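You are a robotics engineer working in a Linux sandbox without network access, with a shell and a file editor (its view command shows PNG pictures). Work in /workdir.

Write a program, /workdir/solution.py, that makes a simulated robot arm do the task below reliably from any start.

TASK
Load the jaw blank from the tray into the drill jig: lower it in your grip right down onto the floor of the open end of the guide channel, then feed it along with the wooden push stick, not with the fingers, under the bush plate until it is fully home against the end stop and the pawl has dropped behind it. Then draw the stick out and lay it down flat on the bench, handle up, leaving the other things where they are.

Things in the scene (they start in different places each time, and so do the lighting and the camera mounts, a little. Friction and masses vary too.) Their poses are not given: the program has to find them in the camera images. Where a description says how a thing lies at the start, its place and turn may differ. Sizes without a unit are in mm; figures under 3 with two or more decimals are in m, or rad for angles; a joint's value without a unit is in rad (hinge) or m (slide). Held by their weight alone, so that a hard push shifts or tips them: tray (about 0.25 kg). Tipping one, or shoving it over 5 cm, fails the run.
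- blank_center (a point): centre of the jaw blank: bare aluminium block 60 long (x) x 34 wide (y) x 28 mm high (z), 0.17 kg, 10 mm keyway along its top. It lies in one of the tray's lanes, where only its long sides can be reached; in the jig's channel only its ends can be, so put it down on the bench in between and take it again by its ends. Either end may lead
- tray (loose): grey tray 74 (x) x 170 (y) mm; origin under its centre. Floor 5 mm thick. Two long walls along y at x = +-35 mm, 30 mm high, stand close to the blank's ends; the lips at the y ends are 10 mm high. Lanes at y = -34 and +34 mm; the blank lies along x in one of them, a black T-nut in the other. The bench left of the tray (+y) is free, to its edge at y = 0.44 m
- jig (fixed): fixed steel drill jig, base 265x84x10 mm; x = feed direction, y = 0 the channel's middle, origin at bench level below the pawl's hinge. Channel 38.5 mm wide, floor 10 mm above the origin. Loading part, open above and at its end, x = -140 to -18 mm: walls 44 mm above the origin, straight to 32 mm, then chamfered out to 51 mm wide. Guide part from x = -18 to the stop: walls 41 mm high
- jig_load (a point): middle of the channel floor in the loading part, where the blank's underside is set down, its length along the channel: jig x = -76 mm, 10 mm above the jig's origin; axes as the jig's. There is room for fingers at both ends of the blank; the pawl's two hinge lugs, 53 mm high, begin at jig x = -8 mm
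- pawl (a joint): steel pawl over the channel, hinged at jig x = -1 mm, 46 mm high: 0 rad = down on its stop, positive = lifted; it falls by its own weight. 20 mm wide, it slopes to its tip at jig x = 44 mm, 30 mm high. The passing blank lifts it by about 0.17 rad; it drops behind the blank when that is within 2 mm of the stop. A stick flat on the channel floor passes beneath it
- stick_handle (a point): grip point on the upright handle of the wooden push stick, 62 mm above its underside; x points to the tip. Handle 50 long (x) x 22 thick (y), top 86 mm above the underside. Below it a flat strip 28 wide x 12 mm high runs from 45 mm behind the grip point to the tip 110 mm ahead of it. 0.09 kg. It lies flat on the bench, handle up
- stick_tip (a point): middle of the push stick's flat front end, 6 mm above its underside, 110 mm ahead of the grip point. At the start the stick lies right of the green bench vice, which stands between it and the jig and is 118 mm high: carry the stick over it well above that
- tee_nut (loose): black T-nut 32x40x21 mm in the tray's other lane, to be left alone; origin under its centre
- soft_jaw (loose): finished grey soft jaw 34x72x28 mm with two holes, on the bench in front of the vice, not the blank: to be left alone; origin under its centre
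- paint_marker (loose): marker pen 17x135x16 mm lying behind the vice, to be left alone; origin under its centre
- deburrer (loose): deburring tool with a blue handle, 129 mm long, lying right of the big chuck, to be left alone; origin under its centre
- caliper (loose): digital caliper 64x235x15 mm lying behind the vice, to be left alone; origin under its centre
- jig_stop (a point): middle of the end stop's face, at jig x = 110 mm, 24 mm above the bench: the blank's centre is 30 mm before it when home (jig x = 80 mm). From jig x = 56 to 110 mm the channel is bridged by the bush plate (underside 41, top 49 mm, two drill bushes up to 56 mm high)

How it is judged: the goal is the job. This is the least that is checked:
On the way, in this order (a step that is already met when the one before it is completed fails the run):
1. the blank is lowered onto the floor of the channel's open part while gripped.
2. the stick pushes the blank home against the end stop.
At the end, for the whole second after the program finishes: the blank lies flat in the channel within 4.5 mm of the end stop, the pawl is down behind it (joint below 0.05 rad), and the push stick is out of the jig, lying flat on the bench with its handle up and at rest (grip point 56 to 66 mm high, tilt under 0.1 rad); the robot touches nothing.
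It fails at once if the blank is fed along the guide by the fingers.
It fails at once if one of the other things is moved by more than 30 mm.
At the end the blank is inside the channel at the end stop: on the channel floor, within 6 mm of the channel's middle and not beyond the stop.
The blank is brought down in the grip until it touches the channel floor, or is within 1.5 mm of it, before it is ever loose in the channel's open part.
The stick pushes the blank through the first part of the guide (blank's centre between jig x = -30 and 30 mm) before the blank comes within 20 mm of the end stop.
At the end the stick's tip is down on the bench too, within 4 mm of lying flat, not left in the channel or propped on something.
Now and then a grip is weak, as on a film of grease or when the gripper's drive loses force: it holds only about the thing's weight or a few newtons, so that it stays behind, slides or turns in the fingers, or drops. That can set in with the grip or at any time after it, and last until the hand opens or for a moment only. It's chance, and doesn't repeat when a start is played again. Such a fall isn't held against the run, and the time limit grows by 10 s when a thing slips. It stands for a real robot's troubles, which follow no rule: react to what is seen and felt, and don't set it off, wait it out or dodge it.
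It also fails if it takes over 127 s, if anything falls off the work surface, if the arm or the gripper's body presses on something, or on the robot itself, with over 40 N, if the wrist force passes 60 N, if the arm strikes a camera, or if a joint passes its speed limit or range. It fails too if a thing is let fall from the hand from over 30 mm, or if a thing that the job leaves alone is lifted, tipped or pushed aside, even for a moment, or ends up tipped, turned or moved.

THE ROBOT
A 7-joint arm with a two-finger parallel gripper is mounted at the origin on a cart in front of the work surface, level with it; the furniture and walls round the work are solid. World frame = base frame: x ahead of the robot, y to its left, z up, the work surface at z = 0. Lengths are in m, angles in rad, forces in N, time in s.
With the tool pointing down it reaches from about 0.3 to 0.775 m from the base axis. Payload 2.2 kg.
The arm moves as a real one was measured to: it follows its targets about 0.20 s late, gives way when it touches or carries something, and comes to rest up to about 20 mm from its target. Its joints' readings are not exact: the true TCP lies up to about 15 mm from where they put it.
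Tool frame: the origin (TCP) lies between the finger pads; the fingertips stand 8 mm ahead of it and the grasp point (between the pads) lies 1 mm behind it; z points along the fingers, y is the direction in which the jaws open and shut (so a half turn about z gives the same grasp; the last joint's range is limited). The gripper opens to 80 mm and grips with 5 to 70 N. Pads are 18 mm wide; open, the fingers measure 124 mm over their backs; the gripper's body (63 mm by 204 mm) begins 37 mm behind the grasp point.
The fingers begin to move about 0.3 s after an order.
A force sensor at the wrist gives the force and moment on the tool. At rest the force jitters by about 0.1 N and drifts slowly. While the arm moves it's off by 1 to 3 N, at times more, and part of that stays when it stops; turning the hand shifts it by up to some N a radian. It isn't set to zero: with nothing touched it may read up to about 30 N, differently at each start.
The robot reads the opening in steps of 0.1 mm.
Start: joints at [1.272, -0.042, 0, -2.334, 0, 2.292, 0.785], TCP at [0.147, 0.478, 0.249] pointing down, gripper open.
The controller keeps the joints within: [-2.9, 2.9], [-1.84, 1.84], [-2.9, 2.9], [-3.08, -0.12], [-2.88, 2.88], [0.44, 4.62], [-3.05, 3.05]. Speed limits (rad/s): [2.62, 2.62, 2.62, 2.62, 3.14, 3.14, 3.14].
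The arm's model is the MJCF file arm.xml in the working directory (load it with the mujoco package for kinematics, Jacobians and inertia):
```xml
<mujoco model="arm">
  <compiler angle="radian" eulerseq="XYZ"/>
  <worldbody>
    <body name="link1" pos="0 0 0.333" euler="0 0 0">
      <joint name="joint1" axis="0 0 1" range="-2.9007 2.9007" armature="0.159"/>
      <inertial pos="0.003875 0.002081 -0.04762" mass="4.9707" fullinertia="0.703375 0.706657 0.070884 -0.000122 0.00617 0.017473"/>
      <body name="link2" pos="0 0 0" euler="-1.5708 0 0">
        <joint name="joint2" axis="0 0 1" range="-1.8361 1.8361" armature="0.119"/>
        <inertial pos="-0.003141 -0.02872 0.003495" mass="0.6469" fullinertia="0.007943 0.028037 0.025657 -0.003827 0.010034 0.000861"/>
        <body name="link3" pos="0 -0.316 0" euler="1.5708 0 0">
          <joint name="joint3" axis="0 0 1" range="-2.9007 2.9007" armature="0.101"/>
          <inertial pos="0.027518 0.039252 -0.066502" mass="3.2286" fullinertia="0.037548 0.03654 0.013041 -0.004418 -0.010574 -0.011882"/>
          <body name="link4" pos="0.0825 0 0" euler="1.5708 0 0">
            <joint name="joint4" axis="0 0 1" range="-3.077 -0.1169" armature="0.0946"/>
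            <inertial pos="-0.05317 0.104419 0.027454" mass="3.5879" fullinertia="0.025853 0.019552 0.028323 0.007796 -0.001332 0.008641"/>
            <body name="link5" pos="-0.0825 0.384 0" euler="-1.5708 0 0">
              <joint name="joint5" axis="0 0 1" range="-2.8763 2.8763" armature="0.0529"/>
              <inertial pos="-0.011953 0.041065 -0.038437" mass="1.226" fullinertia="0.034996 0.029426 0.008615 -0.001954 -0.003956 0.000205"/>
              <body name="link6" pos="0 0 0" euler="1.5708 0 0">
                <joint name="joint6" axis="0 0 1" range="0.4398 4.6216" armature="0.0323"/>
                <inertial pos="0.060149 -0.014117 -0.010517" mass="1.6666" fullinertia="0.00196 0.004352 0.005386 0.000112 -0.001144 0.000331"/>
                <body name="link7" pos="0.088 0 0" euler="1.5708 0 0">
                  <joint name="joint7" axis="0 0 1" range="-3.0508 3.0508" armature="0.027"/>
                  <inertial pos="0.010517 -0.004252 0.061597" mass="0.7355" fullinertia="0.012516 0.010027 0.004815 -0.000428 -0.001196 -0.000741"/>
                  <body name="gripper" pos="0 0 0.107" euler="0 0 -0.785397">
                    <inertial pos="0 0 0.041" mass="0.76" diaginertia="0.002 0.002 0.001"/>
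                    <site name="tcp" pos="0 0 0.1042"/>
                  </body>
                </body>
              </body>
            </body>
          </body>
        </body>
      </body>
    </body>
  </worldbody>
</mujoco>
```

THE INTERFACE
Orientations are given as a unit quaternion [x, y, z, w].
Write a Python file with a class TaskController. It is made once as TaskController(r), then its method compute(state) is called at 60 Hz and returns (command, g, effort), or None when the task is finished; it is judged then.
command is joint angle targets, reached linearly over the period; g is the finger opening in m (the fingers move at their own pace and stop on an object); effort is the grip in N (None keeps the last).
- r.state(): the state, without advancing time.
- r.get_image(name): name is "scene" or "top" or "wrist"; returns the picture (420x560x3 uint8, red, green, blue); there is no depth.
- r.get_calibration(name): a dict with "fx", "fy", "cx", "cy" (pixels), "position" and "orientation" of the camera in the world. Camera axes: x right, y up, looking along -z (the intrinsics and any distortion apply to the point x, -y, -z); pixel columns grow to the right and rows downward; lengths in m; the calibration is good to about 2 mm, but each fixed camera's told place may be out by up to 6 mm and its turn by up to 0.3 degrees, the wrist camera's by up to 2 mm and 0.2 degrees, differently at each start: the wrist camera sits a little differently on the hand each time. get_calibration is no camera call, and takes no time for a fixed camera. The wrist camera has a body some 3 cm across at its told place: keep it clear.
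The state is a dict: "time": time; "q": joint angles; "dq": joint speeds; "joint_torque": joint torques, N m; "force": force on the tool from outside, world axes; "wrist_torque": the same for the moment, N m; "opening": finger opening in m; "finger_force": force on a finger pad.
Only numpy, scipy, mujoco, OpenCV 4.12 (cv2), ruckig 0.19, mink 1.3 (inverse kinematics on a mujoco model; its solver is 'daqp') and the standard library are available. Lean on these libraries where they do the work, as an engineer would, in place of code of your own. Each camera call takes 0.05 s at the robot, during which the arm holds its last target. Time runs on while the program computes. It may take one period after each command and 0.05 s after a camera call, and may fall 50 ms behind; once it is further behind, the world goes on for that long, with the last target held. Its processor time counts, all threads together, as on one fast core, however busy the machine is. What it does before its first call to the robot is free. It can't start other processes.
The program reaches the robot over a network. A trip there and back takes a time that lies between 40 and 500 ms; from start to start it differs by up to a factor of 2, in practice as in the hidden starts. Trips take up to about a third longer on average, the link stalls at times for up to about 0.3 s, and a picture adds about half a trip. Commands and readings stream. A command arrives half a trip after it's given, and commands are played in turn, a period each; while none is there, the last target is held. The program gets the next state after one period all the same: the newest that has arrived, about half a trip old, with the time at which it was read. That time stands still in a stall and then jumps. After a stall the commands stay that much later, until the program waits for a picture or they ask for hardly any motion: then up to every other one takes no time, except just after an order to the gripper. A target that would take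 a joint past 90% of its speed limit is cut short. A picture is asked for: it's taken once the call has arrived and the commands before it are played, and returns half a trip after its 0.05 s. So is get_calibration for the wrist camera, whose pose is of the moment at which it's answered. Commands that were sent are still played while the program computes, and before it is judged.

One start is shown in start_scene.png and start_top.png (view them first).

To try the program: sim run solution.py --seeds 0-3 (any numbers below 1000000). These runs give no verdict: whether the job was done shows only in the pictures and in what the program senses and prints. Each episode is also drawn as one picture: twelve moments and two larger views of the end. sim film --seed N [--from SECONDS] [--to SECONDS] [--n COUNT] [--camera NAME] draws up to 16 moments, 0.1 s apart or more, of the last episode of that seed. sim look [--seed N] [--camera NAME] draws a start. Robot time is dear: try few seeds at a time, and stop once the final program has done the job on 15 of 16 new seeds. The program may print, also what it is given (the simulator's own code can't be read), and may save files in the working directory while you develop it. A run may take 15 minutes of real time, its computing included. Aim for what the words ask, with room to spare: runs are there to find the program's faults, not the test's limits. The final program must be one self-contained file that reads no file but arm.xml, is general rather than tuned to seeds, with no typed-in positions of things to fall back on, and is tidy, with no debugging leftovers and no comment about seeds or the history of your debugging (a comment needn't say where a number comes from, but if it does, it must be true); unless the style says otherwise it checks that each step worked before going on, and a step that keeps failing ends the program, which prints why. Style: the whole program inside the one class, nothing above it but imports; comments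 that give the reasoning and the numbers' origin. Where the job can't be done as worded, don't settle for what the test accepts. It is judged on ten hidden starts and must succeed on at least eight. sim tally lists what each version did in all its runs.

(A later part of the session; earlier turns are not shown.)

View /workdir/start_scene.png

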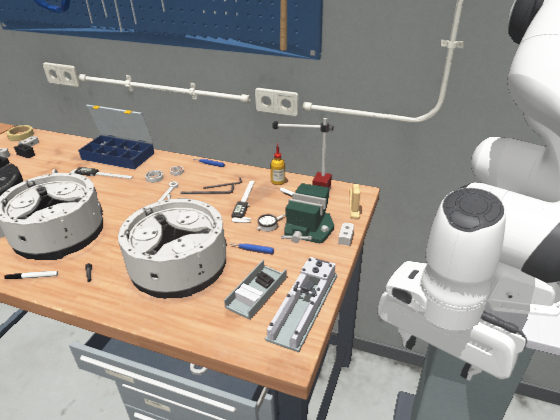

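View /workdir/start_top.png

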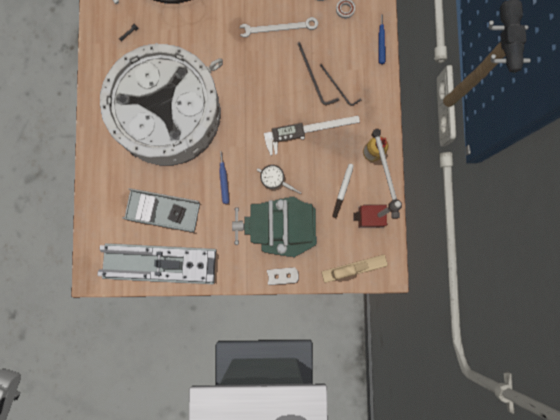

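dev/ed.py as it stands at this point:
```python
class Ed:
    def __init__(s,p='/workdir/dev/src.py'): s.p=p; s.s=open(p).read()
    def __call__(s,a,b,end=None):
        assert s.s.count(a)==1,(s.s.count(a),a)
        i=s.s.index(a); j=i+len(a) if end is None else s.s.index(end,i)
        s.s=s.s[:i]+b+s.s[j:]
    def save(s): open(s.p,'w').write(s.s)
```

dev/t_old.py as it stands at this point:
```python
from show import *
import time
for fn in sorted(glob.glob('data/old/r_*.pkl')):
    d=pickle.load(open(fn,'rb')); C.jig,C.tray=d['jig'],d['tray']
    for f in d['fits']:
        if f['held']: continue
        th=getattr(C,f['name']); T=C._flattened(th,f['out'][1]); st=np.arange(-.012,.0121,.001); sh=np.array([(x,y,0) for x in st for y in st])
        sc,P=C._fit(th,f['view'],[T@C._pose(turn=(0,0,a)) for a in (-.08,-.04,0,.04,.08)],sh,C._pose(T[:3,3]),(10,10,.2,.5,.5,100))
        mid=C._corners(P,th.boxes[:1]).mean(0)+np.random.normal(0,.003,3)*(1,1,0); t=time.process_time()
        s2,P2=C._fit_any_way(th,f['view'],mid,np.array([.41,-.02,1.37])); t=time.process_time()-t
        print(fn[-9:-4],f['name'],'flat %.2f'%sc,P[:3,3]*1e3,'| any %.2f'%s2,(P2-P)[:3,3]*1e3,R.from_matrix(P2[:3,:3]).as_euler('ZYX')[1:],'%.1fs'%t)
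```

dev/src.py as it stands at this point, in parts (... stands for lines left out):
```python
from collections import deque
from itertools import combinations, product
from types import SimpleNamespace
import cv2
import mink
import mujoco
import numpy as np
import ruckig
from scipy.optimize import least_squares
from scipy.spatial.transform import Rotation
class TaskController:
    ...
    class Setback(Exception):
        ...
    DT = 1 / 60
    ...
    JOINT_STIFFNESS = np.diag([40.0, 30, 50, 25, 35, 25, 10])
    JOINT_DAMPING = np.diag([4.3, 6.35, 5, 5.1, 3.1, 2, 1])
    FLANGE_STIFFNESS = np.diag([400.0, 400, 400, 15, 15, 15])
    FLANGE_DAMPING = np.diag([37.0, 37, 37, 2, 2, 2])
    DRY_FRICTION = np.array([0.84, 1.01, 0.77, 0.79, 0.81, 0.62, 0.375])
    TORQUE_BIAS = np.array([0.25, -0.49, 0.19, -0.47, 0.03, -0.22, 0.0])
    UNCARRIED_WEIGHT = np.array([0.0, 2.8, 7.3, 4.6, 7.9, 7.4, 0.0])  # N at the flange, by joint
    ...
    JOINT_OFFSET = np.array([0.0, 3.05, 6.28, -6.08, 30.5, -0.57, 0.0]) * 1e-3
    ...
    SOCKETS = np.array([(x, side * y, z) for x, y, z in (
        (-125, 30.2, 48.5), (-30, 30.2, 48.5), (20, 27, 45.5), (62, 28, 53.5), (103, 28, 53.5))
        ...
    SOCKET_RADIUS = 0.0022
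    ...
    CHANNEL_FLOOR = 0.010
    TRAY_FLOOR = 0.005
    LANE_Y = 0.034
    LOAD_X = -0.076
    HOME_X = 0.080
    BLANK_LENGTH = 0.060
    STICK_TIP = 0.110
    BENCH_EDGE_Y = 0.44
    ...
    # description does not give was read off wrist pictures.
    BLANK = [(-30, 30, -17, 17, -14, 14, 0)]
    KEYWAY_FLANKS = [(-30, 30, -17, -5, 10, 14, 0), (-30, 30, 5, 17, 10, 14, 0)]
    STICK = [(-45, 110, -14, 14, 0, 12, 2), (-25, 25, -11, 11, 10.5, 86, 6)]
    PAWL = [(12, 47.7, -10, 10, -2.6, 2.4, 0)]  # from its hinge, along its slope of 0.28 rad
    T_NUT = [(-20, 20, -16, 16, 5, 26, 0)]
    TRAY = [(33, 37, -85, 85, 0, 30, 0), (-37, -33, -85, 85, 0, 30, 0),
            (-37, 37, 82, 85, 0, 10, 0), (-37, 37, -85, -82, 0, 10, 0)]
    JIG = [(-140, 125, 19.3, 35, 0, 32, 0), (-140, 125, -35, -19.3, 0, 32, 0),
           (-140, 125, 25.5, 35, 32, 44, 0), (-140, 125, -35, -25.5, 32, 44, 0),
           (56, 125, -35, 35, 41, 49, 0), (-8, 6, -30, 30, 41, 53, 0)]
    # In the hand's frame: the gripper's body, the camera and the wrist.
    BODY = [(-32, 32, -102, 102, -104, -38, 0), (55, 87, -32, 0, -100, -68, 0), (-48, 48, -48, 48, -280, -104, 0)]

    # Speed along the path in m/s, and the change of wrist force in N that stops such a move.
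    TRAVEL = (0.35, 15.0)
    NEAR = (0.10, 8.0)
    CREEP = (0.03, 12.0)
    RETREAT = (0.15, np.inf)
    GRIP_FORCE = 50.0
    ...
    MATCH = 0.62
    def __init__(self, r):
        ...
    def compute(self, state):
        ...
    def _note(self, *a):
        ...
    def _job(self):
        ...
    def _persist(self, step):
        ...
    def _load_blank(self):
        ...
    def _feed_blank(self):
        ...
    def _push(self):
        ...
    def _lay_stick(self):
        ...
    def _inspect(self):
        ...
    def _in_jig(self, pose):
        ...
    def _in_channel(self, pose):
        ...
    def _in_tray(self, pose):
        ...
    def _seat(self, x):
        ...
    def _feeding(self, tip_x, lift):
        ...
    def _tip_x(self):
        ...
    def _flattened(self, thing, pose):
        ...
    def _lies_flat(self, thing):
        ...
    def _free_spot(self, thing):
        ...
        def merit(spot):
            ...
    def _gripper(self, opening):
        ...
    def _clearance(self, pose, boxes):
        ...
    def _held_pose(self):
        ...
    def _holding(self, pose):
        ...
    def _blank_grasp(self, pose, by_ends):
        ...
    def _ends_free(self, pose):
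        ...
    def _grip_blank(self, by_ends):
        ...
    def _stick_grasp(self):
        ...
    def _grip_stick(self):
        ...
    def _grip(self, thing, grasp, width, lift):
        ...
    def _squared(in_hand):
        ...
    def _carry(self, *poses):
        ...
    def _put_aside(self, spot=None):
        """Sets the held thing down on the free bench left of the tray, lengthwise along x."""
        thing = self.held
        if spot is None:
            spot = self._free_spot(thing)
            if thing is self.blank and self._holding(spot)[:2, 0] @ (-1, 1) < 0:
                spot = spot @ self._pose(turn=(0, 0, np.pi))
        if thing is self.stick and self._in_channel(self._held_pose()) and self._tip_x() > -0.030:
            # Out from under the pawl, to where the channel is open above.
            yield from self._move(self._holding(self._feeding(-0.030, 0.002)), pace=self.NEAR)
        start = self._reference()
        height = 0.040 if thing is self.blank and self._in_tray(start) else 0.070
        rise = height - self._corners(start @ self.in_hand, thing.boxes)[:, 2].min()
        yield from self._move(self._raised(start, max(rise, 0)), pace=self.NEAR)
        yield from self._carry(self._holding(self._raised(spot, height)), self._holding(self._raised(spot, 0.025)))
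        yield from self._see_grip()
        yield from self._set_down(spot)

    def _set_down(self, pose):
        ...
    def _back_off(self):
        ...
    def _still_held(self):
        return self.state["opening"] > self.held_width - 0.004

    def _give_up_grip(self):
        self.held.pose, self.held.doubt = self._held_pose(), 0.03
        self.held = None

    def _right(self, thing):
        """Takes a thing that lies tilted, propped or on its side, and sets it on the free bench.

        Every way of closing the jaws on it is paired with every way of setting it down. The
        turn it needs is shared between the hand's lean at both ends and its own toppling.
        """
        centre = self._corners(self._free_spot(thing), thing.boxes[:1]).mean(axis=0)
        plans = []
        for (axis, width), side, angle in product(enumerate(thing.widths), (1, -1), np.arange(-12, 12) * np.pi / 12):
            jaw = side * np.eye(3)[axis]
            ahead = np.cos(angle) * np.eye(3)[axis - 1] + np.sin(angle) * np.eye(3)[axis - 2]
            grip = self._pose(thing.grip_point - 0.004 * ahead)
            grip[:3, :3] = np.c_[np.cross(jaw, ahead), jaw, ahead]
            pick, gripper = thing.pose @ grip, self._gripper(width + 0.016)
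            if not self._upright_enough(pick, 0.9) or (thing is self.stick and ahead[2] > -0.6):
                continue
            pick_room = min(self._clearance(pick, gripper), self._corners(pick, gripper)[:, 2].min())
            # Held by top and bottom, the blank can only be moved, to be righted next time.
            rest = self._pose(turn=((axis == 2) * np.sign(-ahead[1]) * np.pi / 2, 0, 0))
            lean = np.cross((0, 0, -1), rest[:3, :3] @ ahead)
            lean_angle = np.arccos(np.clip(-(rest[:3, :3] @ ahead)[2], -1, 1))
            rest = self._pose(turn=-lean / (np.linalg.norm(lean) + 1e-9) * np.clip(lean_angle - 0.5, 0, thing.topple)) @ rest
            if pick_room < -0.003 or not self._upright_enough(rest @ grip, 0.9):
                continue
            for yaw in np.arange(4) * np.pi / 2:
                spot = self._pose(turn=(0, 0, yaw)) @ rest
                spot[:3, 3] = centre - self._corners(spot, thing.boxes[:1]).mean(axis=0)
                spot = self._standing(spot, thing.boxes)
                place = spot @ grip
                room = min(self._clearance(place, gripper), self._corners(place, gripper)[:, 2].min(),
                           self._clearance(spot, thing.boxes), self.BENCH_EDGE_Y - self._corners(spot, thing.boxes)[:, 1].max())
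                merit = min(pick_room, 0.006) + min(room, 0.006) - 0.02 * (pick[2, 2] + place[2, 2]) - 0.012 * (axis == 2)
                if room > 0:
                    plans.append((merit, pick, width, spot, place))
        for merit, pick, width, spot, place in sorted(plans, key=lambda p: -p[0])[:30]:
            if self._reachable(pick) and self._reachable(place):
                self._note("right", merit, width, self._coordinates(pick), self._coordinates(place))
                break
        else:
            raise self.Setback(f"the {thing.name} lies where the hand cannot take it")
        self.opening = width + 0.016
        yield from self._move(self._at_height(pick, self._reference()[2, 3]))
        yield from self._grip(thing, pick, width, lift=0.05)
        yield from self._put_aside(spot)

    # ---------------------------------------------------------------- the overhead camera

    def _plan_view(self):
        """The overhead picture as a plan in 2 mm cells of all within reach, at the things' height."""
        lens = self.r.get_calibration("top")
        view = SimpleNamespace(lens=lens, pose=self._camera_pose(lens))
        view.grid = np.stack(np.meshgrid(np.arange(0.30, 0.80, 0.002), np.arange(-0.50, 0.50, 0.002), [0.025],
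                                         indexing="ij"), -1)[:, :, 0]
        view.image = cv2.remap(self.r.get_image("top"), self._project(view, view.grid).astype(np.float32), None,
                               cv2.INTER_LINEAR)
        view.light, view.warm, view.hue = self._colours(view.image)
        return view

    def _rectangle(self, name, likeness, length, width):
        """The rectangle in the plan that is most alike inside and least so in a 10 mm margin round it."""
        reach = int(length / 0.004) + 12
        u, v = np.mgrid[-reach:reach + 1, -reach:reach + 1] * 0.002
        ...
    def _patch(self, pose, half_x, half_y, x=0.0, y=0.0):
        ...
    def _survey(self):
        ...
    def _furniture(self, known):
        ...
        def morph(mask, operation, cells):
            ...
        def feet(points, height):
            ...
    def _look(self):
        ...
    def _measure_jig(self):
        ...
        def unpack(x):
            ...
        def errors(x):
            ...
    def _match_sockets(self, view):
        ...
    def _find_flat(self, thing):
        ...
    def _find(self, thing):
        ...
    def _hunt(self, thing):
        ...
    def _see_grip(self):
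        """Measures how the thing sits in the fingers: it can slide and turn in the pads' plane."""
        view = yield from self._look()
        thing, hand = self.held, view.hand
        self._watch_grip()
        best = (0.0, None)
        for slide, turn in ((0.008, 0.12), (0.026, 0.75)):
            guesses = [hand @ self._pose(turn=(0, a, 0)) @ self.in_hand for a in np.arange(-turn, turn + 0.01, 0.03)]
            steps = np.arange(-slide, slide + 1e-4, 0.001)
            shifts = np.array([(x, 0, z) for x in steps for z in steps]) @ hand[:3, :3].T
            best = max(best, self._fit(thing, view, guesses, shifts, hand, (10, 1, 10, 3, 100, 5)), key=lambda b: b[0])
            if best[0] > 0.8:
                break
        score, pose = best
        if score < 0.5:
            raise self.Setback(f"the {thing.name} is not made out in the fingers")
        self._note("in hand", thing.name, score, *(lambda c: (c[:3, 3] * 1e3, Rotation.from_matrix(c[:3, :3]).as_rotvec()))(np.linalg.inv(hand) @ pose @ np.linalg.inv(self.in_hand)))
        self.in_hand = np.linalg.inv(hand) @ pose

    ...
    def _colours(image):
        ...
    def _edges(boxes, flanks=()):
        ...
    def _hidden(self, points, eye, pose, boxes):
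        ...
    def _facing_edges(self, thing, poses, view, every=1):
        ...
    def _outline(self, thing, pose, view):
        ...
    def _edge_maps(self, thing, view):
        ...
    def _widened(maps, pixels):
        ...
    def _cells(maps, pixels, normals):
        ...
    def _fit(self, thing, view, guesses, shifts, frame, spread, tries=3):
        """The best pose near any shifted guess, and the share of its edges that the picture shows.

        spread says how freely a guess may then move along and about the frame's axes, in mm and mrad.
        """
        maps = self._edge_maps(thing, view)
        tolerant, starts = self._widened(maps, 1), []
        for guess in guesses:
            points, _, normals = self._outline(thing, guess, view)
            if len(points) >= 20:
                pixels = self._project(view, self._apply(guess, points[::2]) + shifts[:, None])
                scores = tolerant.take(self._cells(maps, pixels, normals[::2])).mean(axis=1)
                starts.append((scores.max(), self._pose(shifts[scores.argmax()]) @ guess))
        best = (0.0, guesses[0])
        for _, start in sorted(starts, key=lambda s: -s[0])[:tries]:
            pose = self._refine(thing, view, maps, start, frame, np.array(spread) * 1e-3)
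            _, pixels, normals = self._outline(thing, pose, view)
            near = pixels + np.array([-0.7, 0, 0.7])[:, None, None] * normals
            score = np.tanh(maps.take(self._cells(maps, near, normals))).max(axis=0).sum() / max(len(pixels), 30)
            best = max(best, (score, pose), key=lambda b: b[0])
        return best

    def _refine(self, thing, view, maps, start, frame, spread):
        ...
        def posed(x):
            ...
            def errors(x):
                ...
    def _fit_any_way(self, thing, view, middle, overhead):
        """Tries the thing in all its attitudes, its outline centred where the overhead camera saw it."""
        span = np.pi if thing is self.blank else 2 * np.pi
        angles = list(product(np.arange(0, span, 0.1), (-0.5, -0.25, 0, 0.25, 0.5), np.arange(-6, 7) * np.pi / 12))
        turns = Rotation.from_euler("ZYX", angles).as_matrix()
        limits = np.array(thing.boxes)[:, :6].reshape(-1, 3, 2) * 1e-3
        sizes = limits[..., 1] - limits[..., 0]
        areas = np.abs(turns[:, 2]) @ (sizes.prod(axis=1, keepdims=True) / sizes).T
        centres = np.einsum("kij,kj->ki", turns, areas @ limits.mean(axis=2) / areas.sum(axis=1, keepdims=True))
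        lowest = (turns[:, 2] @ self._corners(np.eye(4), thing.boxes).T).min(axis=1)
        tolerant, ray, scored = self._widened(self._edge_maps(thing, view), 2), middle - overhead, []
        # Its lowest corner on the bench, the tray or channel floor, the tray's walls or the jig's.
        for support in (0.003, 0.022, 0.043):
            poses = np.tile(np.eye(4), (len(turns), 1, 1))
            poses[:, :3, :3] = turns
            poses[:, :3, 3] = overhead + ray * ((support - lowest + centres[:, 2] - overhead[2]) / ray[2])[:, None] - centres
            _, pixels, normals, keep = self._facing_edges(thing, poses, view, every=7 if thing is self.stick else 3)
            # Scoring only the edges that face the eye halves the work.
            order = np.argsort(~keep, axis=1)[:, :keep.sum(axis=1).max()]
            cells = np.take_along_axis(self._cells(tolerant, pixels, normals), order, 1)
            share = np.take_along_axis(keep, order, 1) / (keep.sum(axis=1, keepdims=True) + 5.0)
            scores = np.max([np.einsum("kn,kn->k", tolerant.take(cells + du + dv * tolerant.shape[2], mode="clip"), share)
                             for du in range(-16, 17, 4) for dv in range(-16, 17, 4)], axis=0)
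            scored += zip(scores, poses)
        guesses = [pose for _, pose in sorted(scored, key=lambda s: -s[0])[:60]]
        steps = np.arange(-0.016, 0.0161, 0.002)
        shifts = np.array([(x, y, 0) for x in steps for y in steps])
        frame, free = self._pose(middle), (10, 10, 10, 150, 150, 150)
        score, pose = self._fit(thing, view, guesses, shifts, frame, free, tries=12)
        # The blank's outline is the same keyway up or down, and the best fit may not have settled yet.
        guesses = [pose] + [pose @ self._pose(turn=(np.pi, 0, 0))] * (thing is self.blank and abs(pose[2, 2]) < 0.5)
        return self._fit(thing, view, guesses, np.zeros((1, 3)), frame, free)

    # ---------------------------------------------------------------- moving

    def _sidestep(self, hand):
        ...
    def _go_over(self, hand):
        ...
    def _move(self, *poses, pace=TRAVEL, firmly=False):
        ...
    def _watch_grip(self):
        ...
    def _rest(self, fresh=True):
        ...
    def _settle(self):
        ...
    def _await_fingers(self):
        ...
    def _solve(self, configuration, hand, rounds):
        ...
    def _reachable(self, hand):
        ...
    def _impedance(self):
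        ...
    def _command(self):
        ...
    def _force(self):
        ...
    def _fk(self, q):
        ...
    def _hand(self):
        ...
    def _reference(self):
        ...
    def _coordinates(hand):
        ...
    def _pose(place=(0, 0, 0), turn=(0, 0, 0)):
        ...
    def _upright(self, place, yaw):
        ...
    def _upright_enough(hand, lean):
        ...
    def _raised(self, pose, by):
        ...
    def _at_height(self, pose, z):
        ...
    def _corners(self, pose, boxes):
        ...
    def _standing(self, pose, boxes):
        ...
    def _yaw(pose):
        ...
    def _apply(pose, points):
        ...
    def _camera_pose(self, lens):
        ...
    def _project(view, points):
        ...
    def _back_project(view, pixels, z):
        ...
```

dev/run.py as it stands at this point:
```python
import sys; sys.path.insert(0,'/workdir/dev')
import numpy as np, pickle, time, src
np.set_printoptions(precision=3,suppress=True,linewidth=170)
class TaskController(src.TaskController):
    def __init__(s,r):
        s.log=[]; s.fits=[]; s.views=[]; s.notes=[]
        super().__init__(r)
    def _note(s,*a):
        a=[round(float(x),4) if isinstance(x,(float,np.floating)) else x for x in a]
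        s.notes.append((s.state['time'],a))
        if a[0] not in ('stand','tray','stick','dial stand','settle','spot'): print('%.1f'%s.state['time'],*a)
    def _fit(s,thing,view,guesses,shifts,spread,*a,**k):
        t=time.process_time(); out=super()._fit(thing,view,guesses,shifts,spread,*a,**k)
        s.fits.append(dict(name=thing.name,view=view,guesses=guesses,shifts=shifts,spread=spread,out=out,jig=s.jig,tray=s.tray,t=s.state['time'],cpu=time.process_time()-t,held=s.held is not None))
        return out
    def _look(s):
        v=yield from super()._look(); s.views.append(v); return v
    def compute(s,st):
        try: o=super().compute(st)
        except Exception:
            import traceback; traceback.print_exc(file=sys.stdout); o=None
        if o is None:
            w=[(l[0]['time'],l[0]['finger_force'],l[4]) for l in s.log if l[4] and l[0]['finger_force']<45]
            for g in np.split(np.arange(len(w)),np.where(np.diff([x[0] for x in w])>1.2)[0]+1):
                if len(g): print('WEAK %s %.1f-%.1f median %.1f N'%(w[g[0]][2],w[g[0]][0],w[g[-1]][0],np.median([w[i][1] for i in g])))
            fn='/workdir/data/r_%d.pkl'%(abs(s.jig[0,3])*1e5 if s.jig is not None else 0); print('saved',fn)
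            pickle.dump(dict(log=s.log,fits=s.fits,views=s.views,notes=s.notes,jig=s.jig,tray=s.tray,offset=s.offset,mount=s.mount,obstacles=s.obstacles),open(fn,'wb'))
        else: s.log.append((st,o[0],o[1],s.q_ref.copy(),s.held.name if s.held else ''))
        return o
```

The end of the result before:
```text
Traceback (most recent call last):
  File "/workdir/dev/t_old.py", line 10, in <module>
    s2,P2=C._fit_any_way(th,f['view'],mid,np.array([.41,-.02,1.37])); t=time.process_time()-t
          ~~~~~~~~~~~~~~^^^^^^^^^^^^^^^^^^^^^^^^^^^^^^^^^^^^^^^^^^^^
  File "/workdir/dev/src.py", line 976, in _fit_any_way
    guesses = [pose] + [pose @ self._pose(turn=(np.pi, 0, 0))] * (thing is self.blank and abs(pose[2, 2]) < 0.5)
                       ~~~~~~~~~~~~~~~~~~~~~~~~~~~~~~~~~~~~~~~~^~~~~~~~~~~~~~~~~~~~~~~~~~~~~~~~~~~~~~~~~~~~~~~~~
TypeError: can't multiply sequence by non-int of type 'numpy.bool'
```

```bash
cd /workdir/dev; python - <<'E'
from ed import Ed
rep=Ed()
rep("        # The blank's outline is the same keyway up",'''        guesses = [pose]
        if thing is self.blank and pose[2, 2] < 0.5:
            # Lying on its side it has the same outline whichever way the keyway faces.
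            guesses.append(pose @ self._pose(turn=(np.pi, 0, 0)))
''',"        return self._fit(thing, view, guesses, np.zeros")
rep.save()
E
cd ..; export OMP_NUM_THREADS=1 OPENBLAS_NUM_THREADS=1; python dev/t_old.py
```

```text
42114 blank flat 0.97 [547.0946 225.053   18.8112] | any 0.96 [ 0.416   0.0854 -0.673 ] [-0.0118  0.0069] 0.7s
42114 blank flat 0.93 [588.0345 353.5645  13.8706] | any 0.92 [ 0.0626 -0.1057 -0.3991] [-0.0084  0.0074] 0.6s
42114 blank flat 0.89 [424.1684 275.9526  23.0439] | any 0.80 [-9.1526  0.0995 -3.0805] [ 0.0331 -1.5309] 0.6s
42114 stick flat 0.92 [ 474.4829 -230.5566   -0.1033] | any 0.92 [ 0.1087 -0.2064 -0.3781] [-0.0043  0.003 ] 0.9s
42114 stick flat 0.89 [526.815  315.0672  -0.3554] | any 0.89 [ 0.2597  0.2745 -0.56  ] [-0.0048  0.005 ] 0.9s
42232 blank flat 0.87 [551.1622 321.0948  18.9413] | any 0.87 [ 1.1349  1.1159 -2.1976] [-0.0415  0.0535] 0.7s
42232 blank flat 0.90 [620.7908 403.854   13.8846] | any 0.91 [ 0.0559 -0.1991 -0.1324] [0.0014 0.016 ] 0.7s
42232 blank flat 0.80 [424.9548 259.4915  23.8298] | any 0.88 [ 0.2115  0.8226 -6.8073] [-0.0611  1.0857] 0.7s
42232 stick flat 0.93 [ 426.5215 -213.0205   -0.1775] | any 0.93 [ 0.0121 -0.3676 -0.8293] [-0.0012 -0.0012] 1.0s
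42232 stick flat 0.94 [650.6217 394.8046   0.0835] | any 0.93 [ 0.237  -0.0205 -0.1028] [-0.0065 -0.0005] 1.1s
42269 blank flat 0.92 [571.6744 201.1342  18.6786] | any 0.94 [ 0.8756  0.1348 -1.4932] [ 0.0262 -0.0239] 0.8s
42269 blank flat 0.90 [535.2006 373.6912  13.5669] | any 0.90 [-0.0259 -0.1235 -0.1786] [ 0.0051 -0.0085] 0.7s
42269 blank flat 0.88 [427.2302 257.2963  23.5441] | any 0.91 [-1.7605  0.5482 -3.064 ] [-0.0114  1.0945] 0.7s
42269 stick flat 0.92 [ 420.4797 -156.6642   -0.1161] | any 0.92 [ 0.1643 -0.1714 -0.651 ] [-0.0041  0.0012] 0.9s
42269 stick flat 0.92 [536.3055 293.8464  -0.0639] | any 0.91 [ 0.2365  0.2011 -0.3591] [-0.0047  0.0024] 0.9s
42269 stick flat 0.92 [535.5353 292.4802  -0.0966] | any 0.90 [ 0.2376  0.1704 -0.4419] [-0.0059  0.0025] 0.9s
42451 blank flat 0.89 [537.4297 237.9468  16.8643] | any 0.92 [ 1.7196  0.648  -2.6444] [ 0.0485 -0.0423] 0.7s
42451 blank flat 0.90 [621.2492 384.294   13.9851] | any 0.91 [ 0.0132 -0.0997  0.0752] [ 0.002  -0.0091] 0.7s
42451 blank flat 0.84 [427.7959 301.1645  23.5704] | any 0.85 [ 0.6208  0.0931 -0.8606] [-0.0026 -0.0149] 0.7s
42451 stick flat 0.91 [ 460.5017 -240.8816   -0.3298] | any 0.88 [ 0.6117 -0.5179 -0.9505] [-0.0104  0.0096] 1.0s
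42451 stick flat 0.90 [ 461.0853 -240.9907   -0.0019] | any 0.89 [ 0.3731 -0.2454 -0.5842] [-0.0097  0.0114] 1.0s
42451 stick flat 0.85 [ 461.235  -240.9639   -0.0574] | any 0.86 [ 0.5358 -1.025  -1.6489] [-0.012   0.0094] 0.9s
42451 stick flat 0.86 [ 461.1461 -241.0609   -0.1591] | any 0.91 [ 0.1278 -0.8865 -2.0404] [-0.0093 -0.0015] 0.9s
42451 stick flat 0.88 [ 461.0521 -240.9868   -0.399 ] | any 0.86 [ 0.7357 -0.9124 -1.0512] [-0.0113  0.0106] 0.9s
42692 blank flat 0.88 [557.9678 125.8375  18.8826] | any 0.89 [ 0.7746 -0.0609 -1.1917] [0.0236 0.0072] 0.7s
42692 blank flat 0.88 [595.378  352.8981  13.8129] | any 0.87 [ 0.0451 -0.0846 -0.1888] [-0.0049 -0.0038] 0.7s
42692 blank flat 0.86 [428.936  275.0661  23.5753] | any 0.88 [-10.1217  -1.0401  -0.9895] [ 0.1053 -1.6005] 0.7s
42692 stick flat 0.95 [ 425.0888 -216.5295   -0.3594] | any 0.93 [ 0.3276 -0.3979 -0.8672] [-0.0041  0.0051] 1.0s
42692 stick flat 0.95 [ 425.1757 -216.5013   -0.3027] | any 0.92 [ 0.319  -0.3418 -0.6425] [-0.005   0.0061] 1.0s
42692 stick flat 0.95 [ 425.2517 -216.5448   -0.4709] | any 0.95 [ 0.1937 -0.3637 -0.8057] [-0.0039  0.0023] 1.0s
42692 stick flat 0.92 [538.404  288.5177  -0.4423] | any 0.92 [ 0.5627  0.236  -1.1238] [-0.0056 -0.0008] 1.0s
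42692 stick flat 0.93 [534.5168 284.8587  -0.2326] | any 0.93 [ 0.4083  0.2501 -1.2944] [-0.0042 -0.0001] 0.9s
43067 blank flat 0.91 [551.5806 181.4006  18.9068] | any 0.92 [ 0.8693  0.1028 -1.3657] [-0.0227 -0.0026] 0.7s
43067 blank flat 0.93 [609.7466 375.023   13.846 ] | any 0.93 [ 0.0246 -0.1223 -0.3675] [-0.0017 -0.0034] 0.7s
43067 blank flat 0.87 [439.0752 308.9192  23.7653] | any 0.87 [ 0.3279 -0.0037 -0.5647] [ 0.0044 -0.0036] 0.7s
43067 stick flat 0.93 [ 423.9185 -228.2442   -0.3486] | any 0.93 [ 0.4993 -1.0114 -2.053 ] [-0.0089  0.0002] 1.1s
43067 stick flat 0.93 [548.876  334.5816  -0.0425] | any 0.93 [ 0.1218  0.0645 -0.1398] [-0.0033  0.0017] 1.1s
43807 blank flat 0.86 [571.4173 294.5203  18.8992] | any 0.88 [ 0.7575  0.2955 -1.0278] [ 0.0258 -0.0218] 0.7s
43807 blank flat 0.96 [640.8341 393.6733  13.804 ] | any 0.97 [ 0.0267 -0.2326 -0.2743] [-0.0039  0.0126] 0.7s
43807 blank flat 0.80 [445.6952 291.6326  23.2357] | any 0.86 [-7.7723  1.2104 -3.8726] [-0.0297  1.5175] 0.7s
43807 stick flat 0.92 [ 409.9486 -227.065    -0.3885] | any 0.93 [ 0.3005 -0.8141 -1.722 ] [-0.008  -0.0012] 1.1s
43807 stick flat 0.94 [541.3827 382.896   -0.412 ] | any 0.95 [ 0.8348  0.378  -1.7922] [-0.0079 -0.0005] 1.0s
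44008 blank flat 0.86 [559.724  151.4527  18.9804] | any 0.87 [ 0.8295  0.2178 -1.3449] [ 0.0223 -0.0117] 0.7s
44008 blank flat 0.88 [593.2595 353.2726  13.726 ] | any 0.88 [ 0.0354 -0.2715 -0.2311] [-0.003  -0.0091] 0.7s
44008 blank flat 0.85 [431.3368 280.1156  23.653 ] | any 0.85 [ 0.4199  0.0636 -0.6827] [ 0.0028 -0.0083] 0.7s
44008 stick flat 0.89 [ 436.9851 -231.3269   -0.2275] | any 0.90 [ 0.3388 -0.1248 -0.6276] [-0.0041  0.0069] 1.0s
44008 stick flat 0.91 [535.737  312.2542  -0.1418] | any 0.90 [ 0.1252  0.2139 -0.3384] [-0.0046  0.0049] 1.0s
44755 blank flat 0.80 [583.2773 212.2844  18.8912] | any 0.75 [-9.9942 -1.7471 21.6631] [-0.0233 -1.5719] 0.7s
44755 blank flat 0.84 [609.6106 373.4045  13.8533] | any 0.84 [-0.0104 -0.0906 -0.0775] [-0.0005  0.0057] 0.7s
44755 blank flat 0.76 [444.9651 285.8384  23.7046] | any 0.77 [ 0.4319  0.0353 -0.7456] [ 0.0015 -0.0071] 0.7s
44755 stick flat 0.85 [ 439.2474 -234.9551   -0.032 ] | any 0.81 [0.3154 0.011  0.7629] [-0.0106  0.0095] 1.0s
44755 stick flat 0.82 [548.454  303.0351  -0.0537] | any 0.82 [ 0.1599  0.0956 -0.4343] [-0.0031  0.0001] 1.0s
```

```bash
cd /workdir/dev; python - <<'E'
from ed import Ed
rep=Ed()
rep("            (-37, 37, 82, 85, 0, 10, 0), (-37, 37, -85, -82, 0, 10, 0)]","            (-37, 37, 82, 85, 0, 10, 0), (-37, 37, -85, -82, 0, 10, 0), (-37, 37, -85, 85, -9, 5, 0)]")
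rep("(-8, 6, -30, 30, 41, 53, 0)]","(-8, 6, -30, 30, 41, 53, 0), (-140, 125, -42, 42, -9, 10, 0)]")
rep("            best = max(best, (score, pose), key=lambda b: b[0])\n        return best\n",'''            if thing is not self.held and thing is not self.pawl:
                # The channel and the tray offer many straight edges, but nothing can lie inside them.
                score -= 60 * max(self._sunk(thing, pose) - 0.002, 0)
            best = max(best, (score, pose), key=lambda b: b[0])
        return best

    def _sunk(self, thing, pose):
        """How deep the thing at this pose would reach into the bench, the jig or the tray."""
        points = self._apply(pose, thing.edges[0])
        depth = -points[:, 2].min()
        for frame, boxes in ((self.jig, self.JIG), (self.tray, self.TRAY)):
            limits = np.array(boxes)[:, :6].reshape(-1, 1, 3, 2) * 1e-3
            local = self._apply(np.linalg.inv(frame), points)
            depth = max(depth, np.minimum(local - limits[..., 0], limits[..., 1] - local).min(axis=2).max())
        return depth
''')
rep("        guesses = [pose for _, pose in sorted(scored",'''        # The best few, but no two alike, so that one near miss cannot crowd out the rest.
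        guesses = []
        for _, pose in sorted(scored, key=lambda s: -s[0])[:600]:
            if all(np.abs(pose - other)[:3, :3].max() > 0.2 or abs(pose - other)[2, 3] > 0.012 for other in guesses):
                guesses.append(pose)
                if len(guesses) == 70:
                    break
''',"        steps = np.arange(-0.016")
rep("tries=12","tries=20")
# placement planner shared by _right and _put_aside
rep("    def _right(self, thing):",'''    def _right(self, thing):
        """Takes a thing that lies tilted, propped or on its side, and sets it on the free bench.

        Every way of closing the jaws on it is paired with every way of setting it down.
        """
        plans = []
        for (axis, width), side, angle in product(enumerate(thing.widths), (1, -1), np.arange(-12, 12) * np.pi / 12):
            jaw = side * np.eye(3)[axis]
            ahead = np.cos(angle) * np.eye(3)[axis - 1] + np.sin(angle) * np.eye(3)[axis - 2]
            grip = self._pose(thing.grip_point - 0.004 * ahead)
            grip[:3, :3] = np.c_[np.cross(jaw, ahead), jaw, ahead]
            pick = thing.pose @ grip
            if not self._upright_enough(pick, 0.9) or (thing is self.stick and ahead[2] > -0.6):
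                continue
            room = self._hand_room(pick, width)
            if room > -0.003:
                plans += [(merit + min(room, 0.006) - 0.02 * pick[2, 2], pick, width, spot, spot @ grip)
                          for merit, spot in self._placements(thing, grip, width)]
        for merit, pick, width, spot, place in sorted(plans, key=lambda p: -p[0])[:30]:
            if self._reachable(pick) and self._reachable(place):
                self._note("right", merit, width, self._coordinates(pick), self._coordinates(place))
                self.opening = width + 0.016
                yield from self._move(self._at_height(pick, self._reference()[2, 3]))
                yield from self._grip(thing, pick, width, lift=0.05)
                yield from self._put_aside(spot)
                return
        raise self.Setback(f"the {thing.name} lies where the hand cannot take it")

    def _placements(self, thing, grip, width):
        """Ways to set the thing down with the hand at this pose on it, each with its merit.

        Where the hand would lean far, the thing is let go tilted and falls flat by itself. A
        blank that cannot be righted in this grip is laid on its side, for the next one.
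        """
        centre = self._corners(self._free_spot(thing), thing.boxes[:1]).mean(axis=0)
        placements = []
        for roll in (0, np.pi / 2, -np.pi / 2) if thing is self.blank else (0,):
            rest = self._pose(turn=(roll, 0, 0))
            ahead = (rest @ grip)[:3, 2]
            upwards = np.cross(ahead, (0, 0, -1)) / (np.hypot(*ahead[:2]) + 1e-9)
            rest = self._pose(turn=upwards * np.clip(np.arccos(np.clip(-ahead[2], -1, 1)) - 0.5, 0, thing.topple)) @ rest
            for yaw in np.arange(4) * np.pi / 2 if self._upright_enough(rest @ grip, 0.9) else ():
                spot = self._pose(turn=(0, 0, yaw)) @ rest
                spot[:3, 3] = centre - self._corners(spot, thing.boxes[:1]).mean(axis=0)
                spot = self._standing(spot, thing.boxes)
                room = min(self._hand_room(spot @ grip, width), self._clearance(spot, thing.boxes),
                           self.BENCH_EDGE_Y - self._corners(spot, thing.boxes)[:, 1].max())
                if room > 0:
                    placements.append((min(room, 0.006) - 0.02 * (spot @ grip)[2, 2] - 0.015 * abs(roll), spot))
        return placements

    def _hand_room(self, hand, width):
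        """Room round the hand, opened for this width, to the obstacles and the bench."""
        gripper = self._gripper(width + 0.016)
        return min(self._clearance(hand, gripper), self._corners(hand, gripper)[:, 2].min())

''',"    # ---------------------------------------------------------------- the overhead")
rep('''                spot = spot @ self._pose(turn=(0, 0, np.pi))
        if thing is self.stick and self._in_channel''','''                spot = spot @ self._pose(turn=(0, 0, np.pi))
            if not self._upright_enough(self._holding(spot), 0.55):
                others = sorted(self._placements(thing, np.linalg.inv(self.in_hand), self.held_width), key=lambda p: -p[0])
                spot = next((other for _, other in others if self._reachable(self._holding(other))), spot)
        if thing is self.stick and self._in_channel''')
rep("        for slide, turn in ((0.008, 0.12), (0.026, 0.75)):",'''        # Mostly it has hardly moved. If not, the blank may even have been taken lying on its side.
        wide = np.r_[np.arange(-15, 16) * 0.05, (np.pi / 2, -np.pi / 2)]
        for slide, turns in ((0.008, np.arange(-4, 5) * 0.03), (0.026, wide)):
            guesses = [hand @ self._pose(turn=(0, a, 0)) @ self.in_hand for a in turns]
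''',"            steps = np.arange(-slide")
rep.save()
s=open('run.py').read()
s=s.replace("def _fit(s,thing,view,guesses,shifts,spread,*a,**k):","def _fit(s,thing,view,guesses,shifts,frame,spread,**k):").replace("super()._fit(thing,view,guesses,shifts,spread,*a,**k)","super()._fit(thing,view,guesses,shifts,frame,spread,**k)").replace("spread=spread,","spread=spread,frame=frame,")
s=s.replace("'settle','spot')","'settle','spot','jig')")
s=s.replace("    def compute(s,st):\n","""    faults=[]; until=-1
    def _fit_any_way(s,thing,view,middle,overhead):
        s.hunts=getattr(s,'hunts',[])+[(thing.name,view,middle,overhead)]
        return super()._fit_any_way(thing,view,middle,overhead)
    def compute(s,st):
""").replace("obstacles=s.obstacles)","obstacles=s.obstacles,hunts=getattr(s,'hunts',[]))")
s=s.replace("        return o\n","""        if o is not None:
            if s.faults and s.held and s.faults[0](s): s.faults=s.faults[1:]; s.until=len(s.log)+18; s.fw=s.held_width+.006; print('FAULT at %.1f'%st['time'],s._reference()[:3,3])
            if len(s.log)<s.until: o=(o[0],s.fw,o[2])
        return o
""")
open('run.py','w').write(s)
E
cd ..; export OMP_NUM_THREADS=1 OPENBLAS_NUM_THREADS=1; python dev/t_old.py | grep blank
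mk(){ cat > dev/$1.py <<E
import sys; sys.path.insert(0,'/workdir/dev')
import run
class TaskController(run.TaskController):
    faults=[$2]
E
}
mk f1 "lambda s: s.held is s.blank and s.held_width>.05 and s._reference()[0,3]<.535"
sim run dev/f1.py --seeds 27
```

```text
42114 blank flat 0.97 [547.0946 225.053   18.8112] | any 0.96 [ 0.407   0.0903 -0.6695] [ 0.0118 -0.0074] 0.9s
42114 blank flat 0.93 [588.0345 353.5645  13.8706] | any 0.93 [ 0.0698 -0.1597 -0.5327] [-0.0071  0.0092] 0.8s
42114 blank flat 0.89 [424.1684 275.9526  23.0439] | any 0.89 [ 0.2225  0.0431 -0.6675] [-0.0003  0.0003] 0.8s
42232 blank flat 0.87 [551.1622 321.0948  18.9413] | any 0.76 [ 1.0164  0.9092 -1.8417] [-0.0361  0.0396] 0.8s
42232 blank flat 0.90 [620.7908 403.854   13.8846] | any 0.91 [ 0.0576 -0.2298 -0.2534] [-0.0017 -0.0129] 0.8s
42232 blank flat 0.80 [424.9548 259.4915  23.8298] | any 0.80 [ 0.8485  0.0783 -1.2644] [-0.0001 -0.0132] 0.8s
42269 blank flat 0.92 [571.6744 201.1342  18.6786] | any 0.81 [ 1.1387  0.4946 -2.0017] [ 0.0284 -0.0459] 0.9s
42269 blank flat 0.90 [535.2006 373.6912  13.5669] | any 0.90 [-0.0231 -0.1241 -0.1873] [ 0.0046 -0.0085] 0.9s
42269 blank flat 0.88 [427.2302 257.2963  23.5441] | any 0.88 [ 0.2561  0.0448 -0.6405] [0.0015 0.0017] 0.8s
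42451 blank flat 0.90 [537.3332 237.8865  17.097 ] | any 0.70 [-7.7376 -2.1697 13.4195] [ 0.4547 -1.6227] 0.9s
42451 blank flat 0.90 [621.2492 384.294   13.9851] | any 0.91 [ 0.0177 -0.1885 -0.0325] [ 0.0016 -0.0113] 0.9s
42451 blank flat 0.84 [427.7959 301.1645  23.5704] | any 0.85 [ 0.5834  0.0695 -0.8283] [-0.0003 -0.0126] 0.9s
42692 blank flat 0.88 [557.9678 125.8375  18.8826] | any 0.88 [ 0.7932  0.0166 -1.3198] [0.0225 0.0009] 0.9s
42692 blank flat 0.88 [595.378  352.8981  13.8129] | any 0.88 [ 0.0292 -0.0022 -0.1268] [-0.0023 -0.    ] 0.9s
42692 blank flat 0.86 [428.936  275.0661  23.5753] | any 0.86 [ 0.2756  0.0875 -0.5827] [-0.0061 -0.0028] 1.0s
43067 blank flat 0.91 [551.5806 181.4006  18.9068] | any 0.90 [ 0.8403  0.0283 -1.3383] [-0.021  -0.0093] 1.0s
43067 blank flat 0.93 [609.7466 375.023   13.846 ] | any 0.93 [ 0.016  -0.0264 -0.1416] [-0.0022  0.0011] 0.9s
43067 blank flat 0.87 [439.0752 308.9192  23.7653] | any 0.87 [ 0.3602 -0.0011 -0.6296] [ 0.0052 -0.004 ] 0.9s
43807 blank flat 0.86 [571.4173 294.5203  18.8992] | any 0.87 [ 0.6411  0.2867 -0.8929] [ 0.0217 -0.0216] 0.9s
43807 blank flat 0.96 [640.8341 393.6733  13.804 ] | any 0.97 [ 0.0149 -0.2179 -0.2431] [-0.0056  0.0133] 0.9s
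43807 blank flat 0.80 [445.6952 291.6326  23.2357] | any 0.82 [ 0.4841  0.0322 -0.934 ] [ 0.0014 -0.0017] 0.9s
44008 blank flat 0.86 [559.724  151.4527  18.9804] | any 0.88 [ 0.7552  0.1703 -1.2562] [ 0.0199 -0.0084] 1.0s
44008 blank flat 0.88 [593.2595 353.2726  13.726 ] | any 0.88 [ 0.0585 -0.3107 -0.2346] [0.0063 0.0079] 0.9s
44008 blank flat 0.85 [431.3368 280.1156  23.653 ] | any 0.85 [ 0.4429  0.0769 -0.7295] [ 0.0021 -0.0084] 0.9s
44755 blank flat 0.80 [583.2773 212.2844  18.8912] | any 0.75 [-8.0398 -2.0124 17.5099] [-0.4801 -1.5772] 0.9s
44755 blank flat 0.84 [609.6106 373.4045  13.8533] | any 0.84 [ 0.0011 -0.1005 -0.0985] [ 0.0006 -0.0048] 0.9s
44755 blank flat 0.76 [444.9651 285.8384  23.7046] | any 0.77 [ 0.5023  0.0999 -0.8064] [-0.004  -0.0105] 0.9s
seed 27: ran (100.88 s, 8.24 s of it while the program computed)
  peaks (forces smoothed over 0.04 s; joint_speed as a share of its limit): {'wrist_N': 5.37, 'joint_speed': 0.69}
  printed:
    6.3 jig fit 0.0639 [10, 10] [-3.756 -1.289 10.569 -0.124  0.666 -1.007 -1.907 -1.949 -0.313]
    8.4 locate blank 0.9103 [0.538 0.238 0.019] 3.0516
    11.5 grip blank 0.0338 49.9996
    At 12 s the grip on the blank felt weak.
    15.1 locate blank 0.8811 [0.538 0.238 0.019] 3.0493
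    18.4 grip blank 0.0338 49.9988
    21.1 in hand blank 0.9033 [-0.419 -0.163 -0.009] [ 0.003 -0.014  0.001]
    23.3 down 2.9701 0.001
    27.4 locate blank 0.9017 [0.621 0.384 0.014] -3.1415
    30.2 grip blank 0.0597 49.9973
    FAULT at 31.9 [0.533 0.346 0.075]
    At 33 s the blank slipped out of the fingers.
    36.3 locate blank 0.3314 [0.46  0.274 0.024] -1.6218
    42.8 hunt blank 0.8022 [0.501 0.317 0.025] [0.493 0.317 0.063] [ 1.494 -0.327  1.378]
    At 43 s the blank lies askew.
    42.8 right 0.047 0.06 [ 0.494  0.316  0.066  3.174 -0.313 -0.344] [0.619 0.385 0.024 3.142 0.547 0.   ]
    48.8 grip blank 0.0008 0.0
    At 49 s the fingers closed to 1 mm on the blank.
    52.6 locate blank 0.5845 [0.503 0.315 0.016] 1.4518
    59.1 hunt blank 0.8302 [0.501 0.317 0.025] [0.492 0.325 0.077] [1.394 0.211 1.384]
    At 59 s the blank lies askew.
    59.1 right 0.0475 0.06 [ 0.493  0.326  0.08   2.892 -0.329  0.224] [0.619 0.385 0.024 3.142 0.547 0.   ]
    64.7 grip blank 0.0009 0.0
    At 65 s the fingers closed to 1 mm on the blank.
    68.4 locate blank 0.2996 [0.501 0.314 0.014] 1.3073
    74.8 hunt blank 0.8054 [0.501 0.317 0.025] [0.493 0.317 0.063] [ 1.494 -0.331  1.376]
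    At 75 s the blank lies askew.
    74.8 right 0.047 0.06 [ 0.494  0.316  0.066  3.175 -0.311 -0.349] [0.619 0.385 0.024 3.142 0.547 0.   ]
    80.7 grip blank 0.0008 0.0
    At 81 s the fingers closed to 1 mm on the blank.
    84.5 locate blank 0.5842 [0.503 0.315 0.016] 1.4523
    91.2 hunt blank 0.7928 [0.501 0.317 0.025] [0.492 0.323 0.074] [ 1.586 -0.699  1.332]
    At 91 s the blank lies askew.
    91.2 right 0.0438 0.06 [ 0.493  0.321  0.077  3.343 -0.217 -0.719] [0.619 0.385 0.024 3.142 0.547 0.   ]
    97.1 grip blank 0.0009 0.0
    At 97 s the fingers closed to 1 mm on the blank.
    Stopped: six tries failed, the last because the fingers closed to 1 mm on the blank.
    WEAK blank 32.4-32.8 median 0.0 N
    saved /workdir/data/r_42450.pkl
seed 27 drawn, picture: /workdir/pics/film_14_27.png
1 run
```

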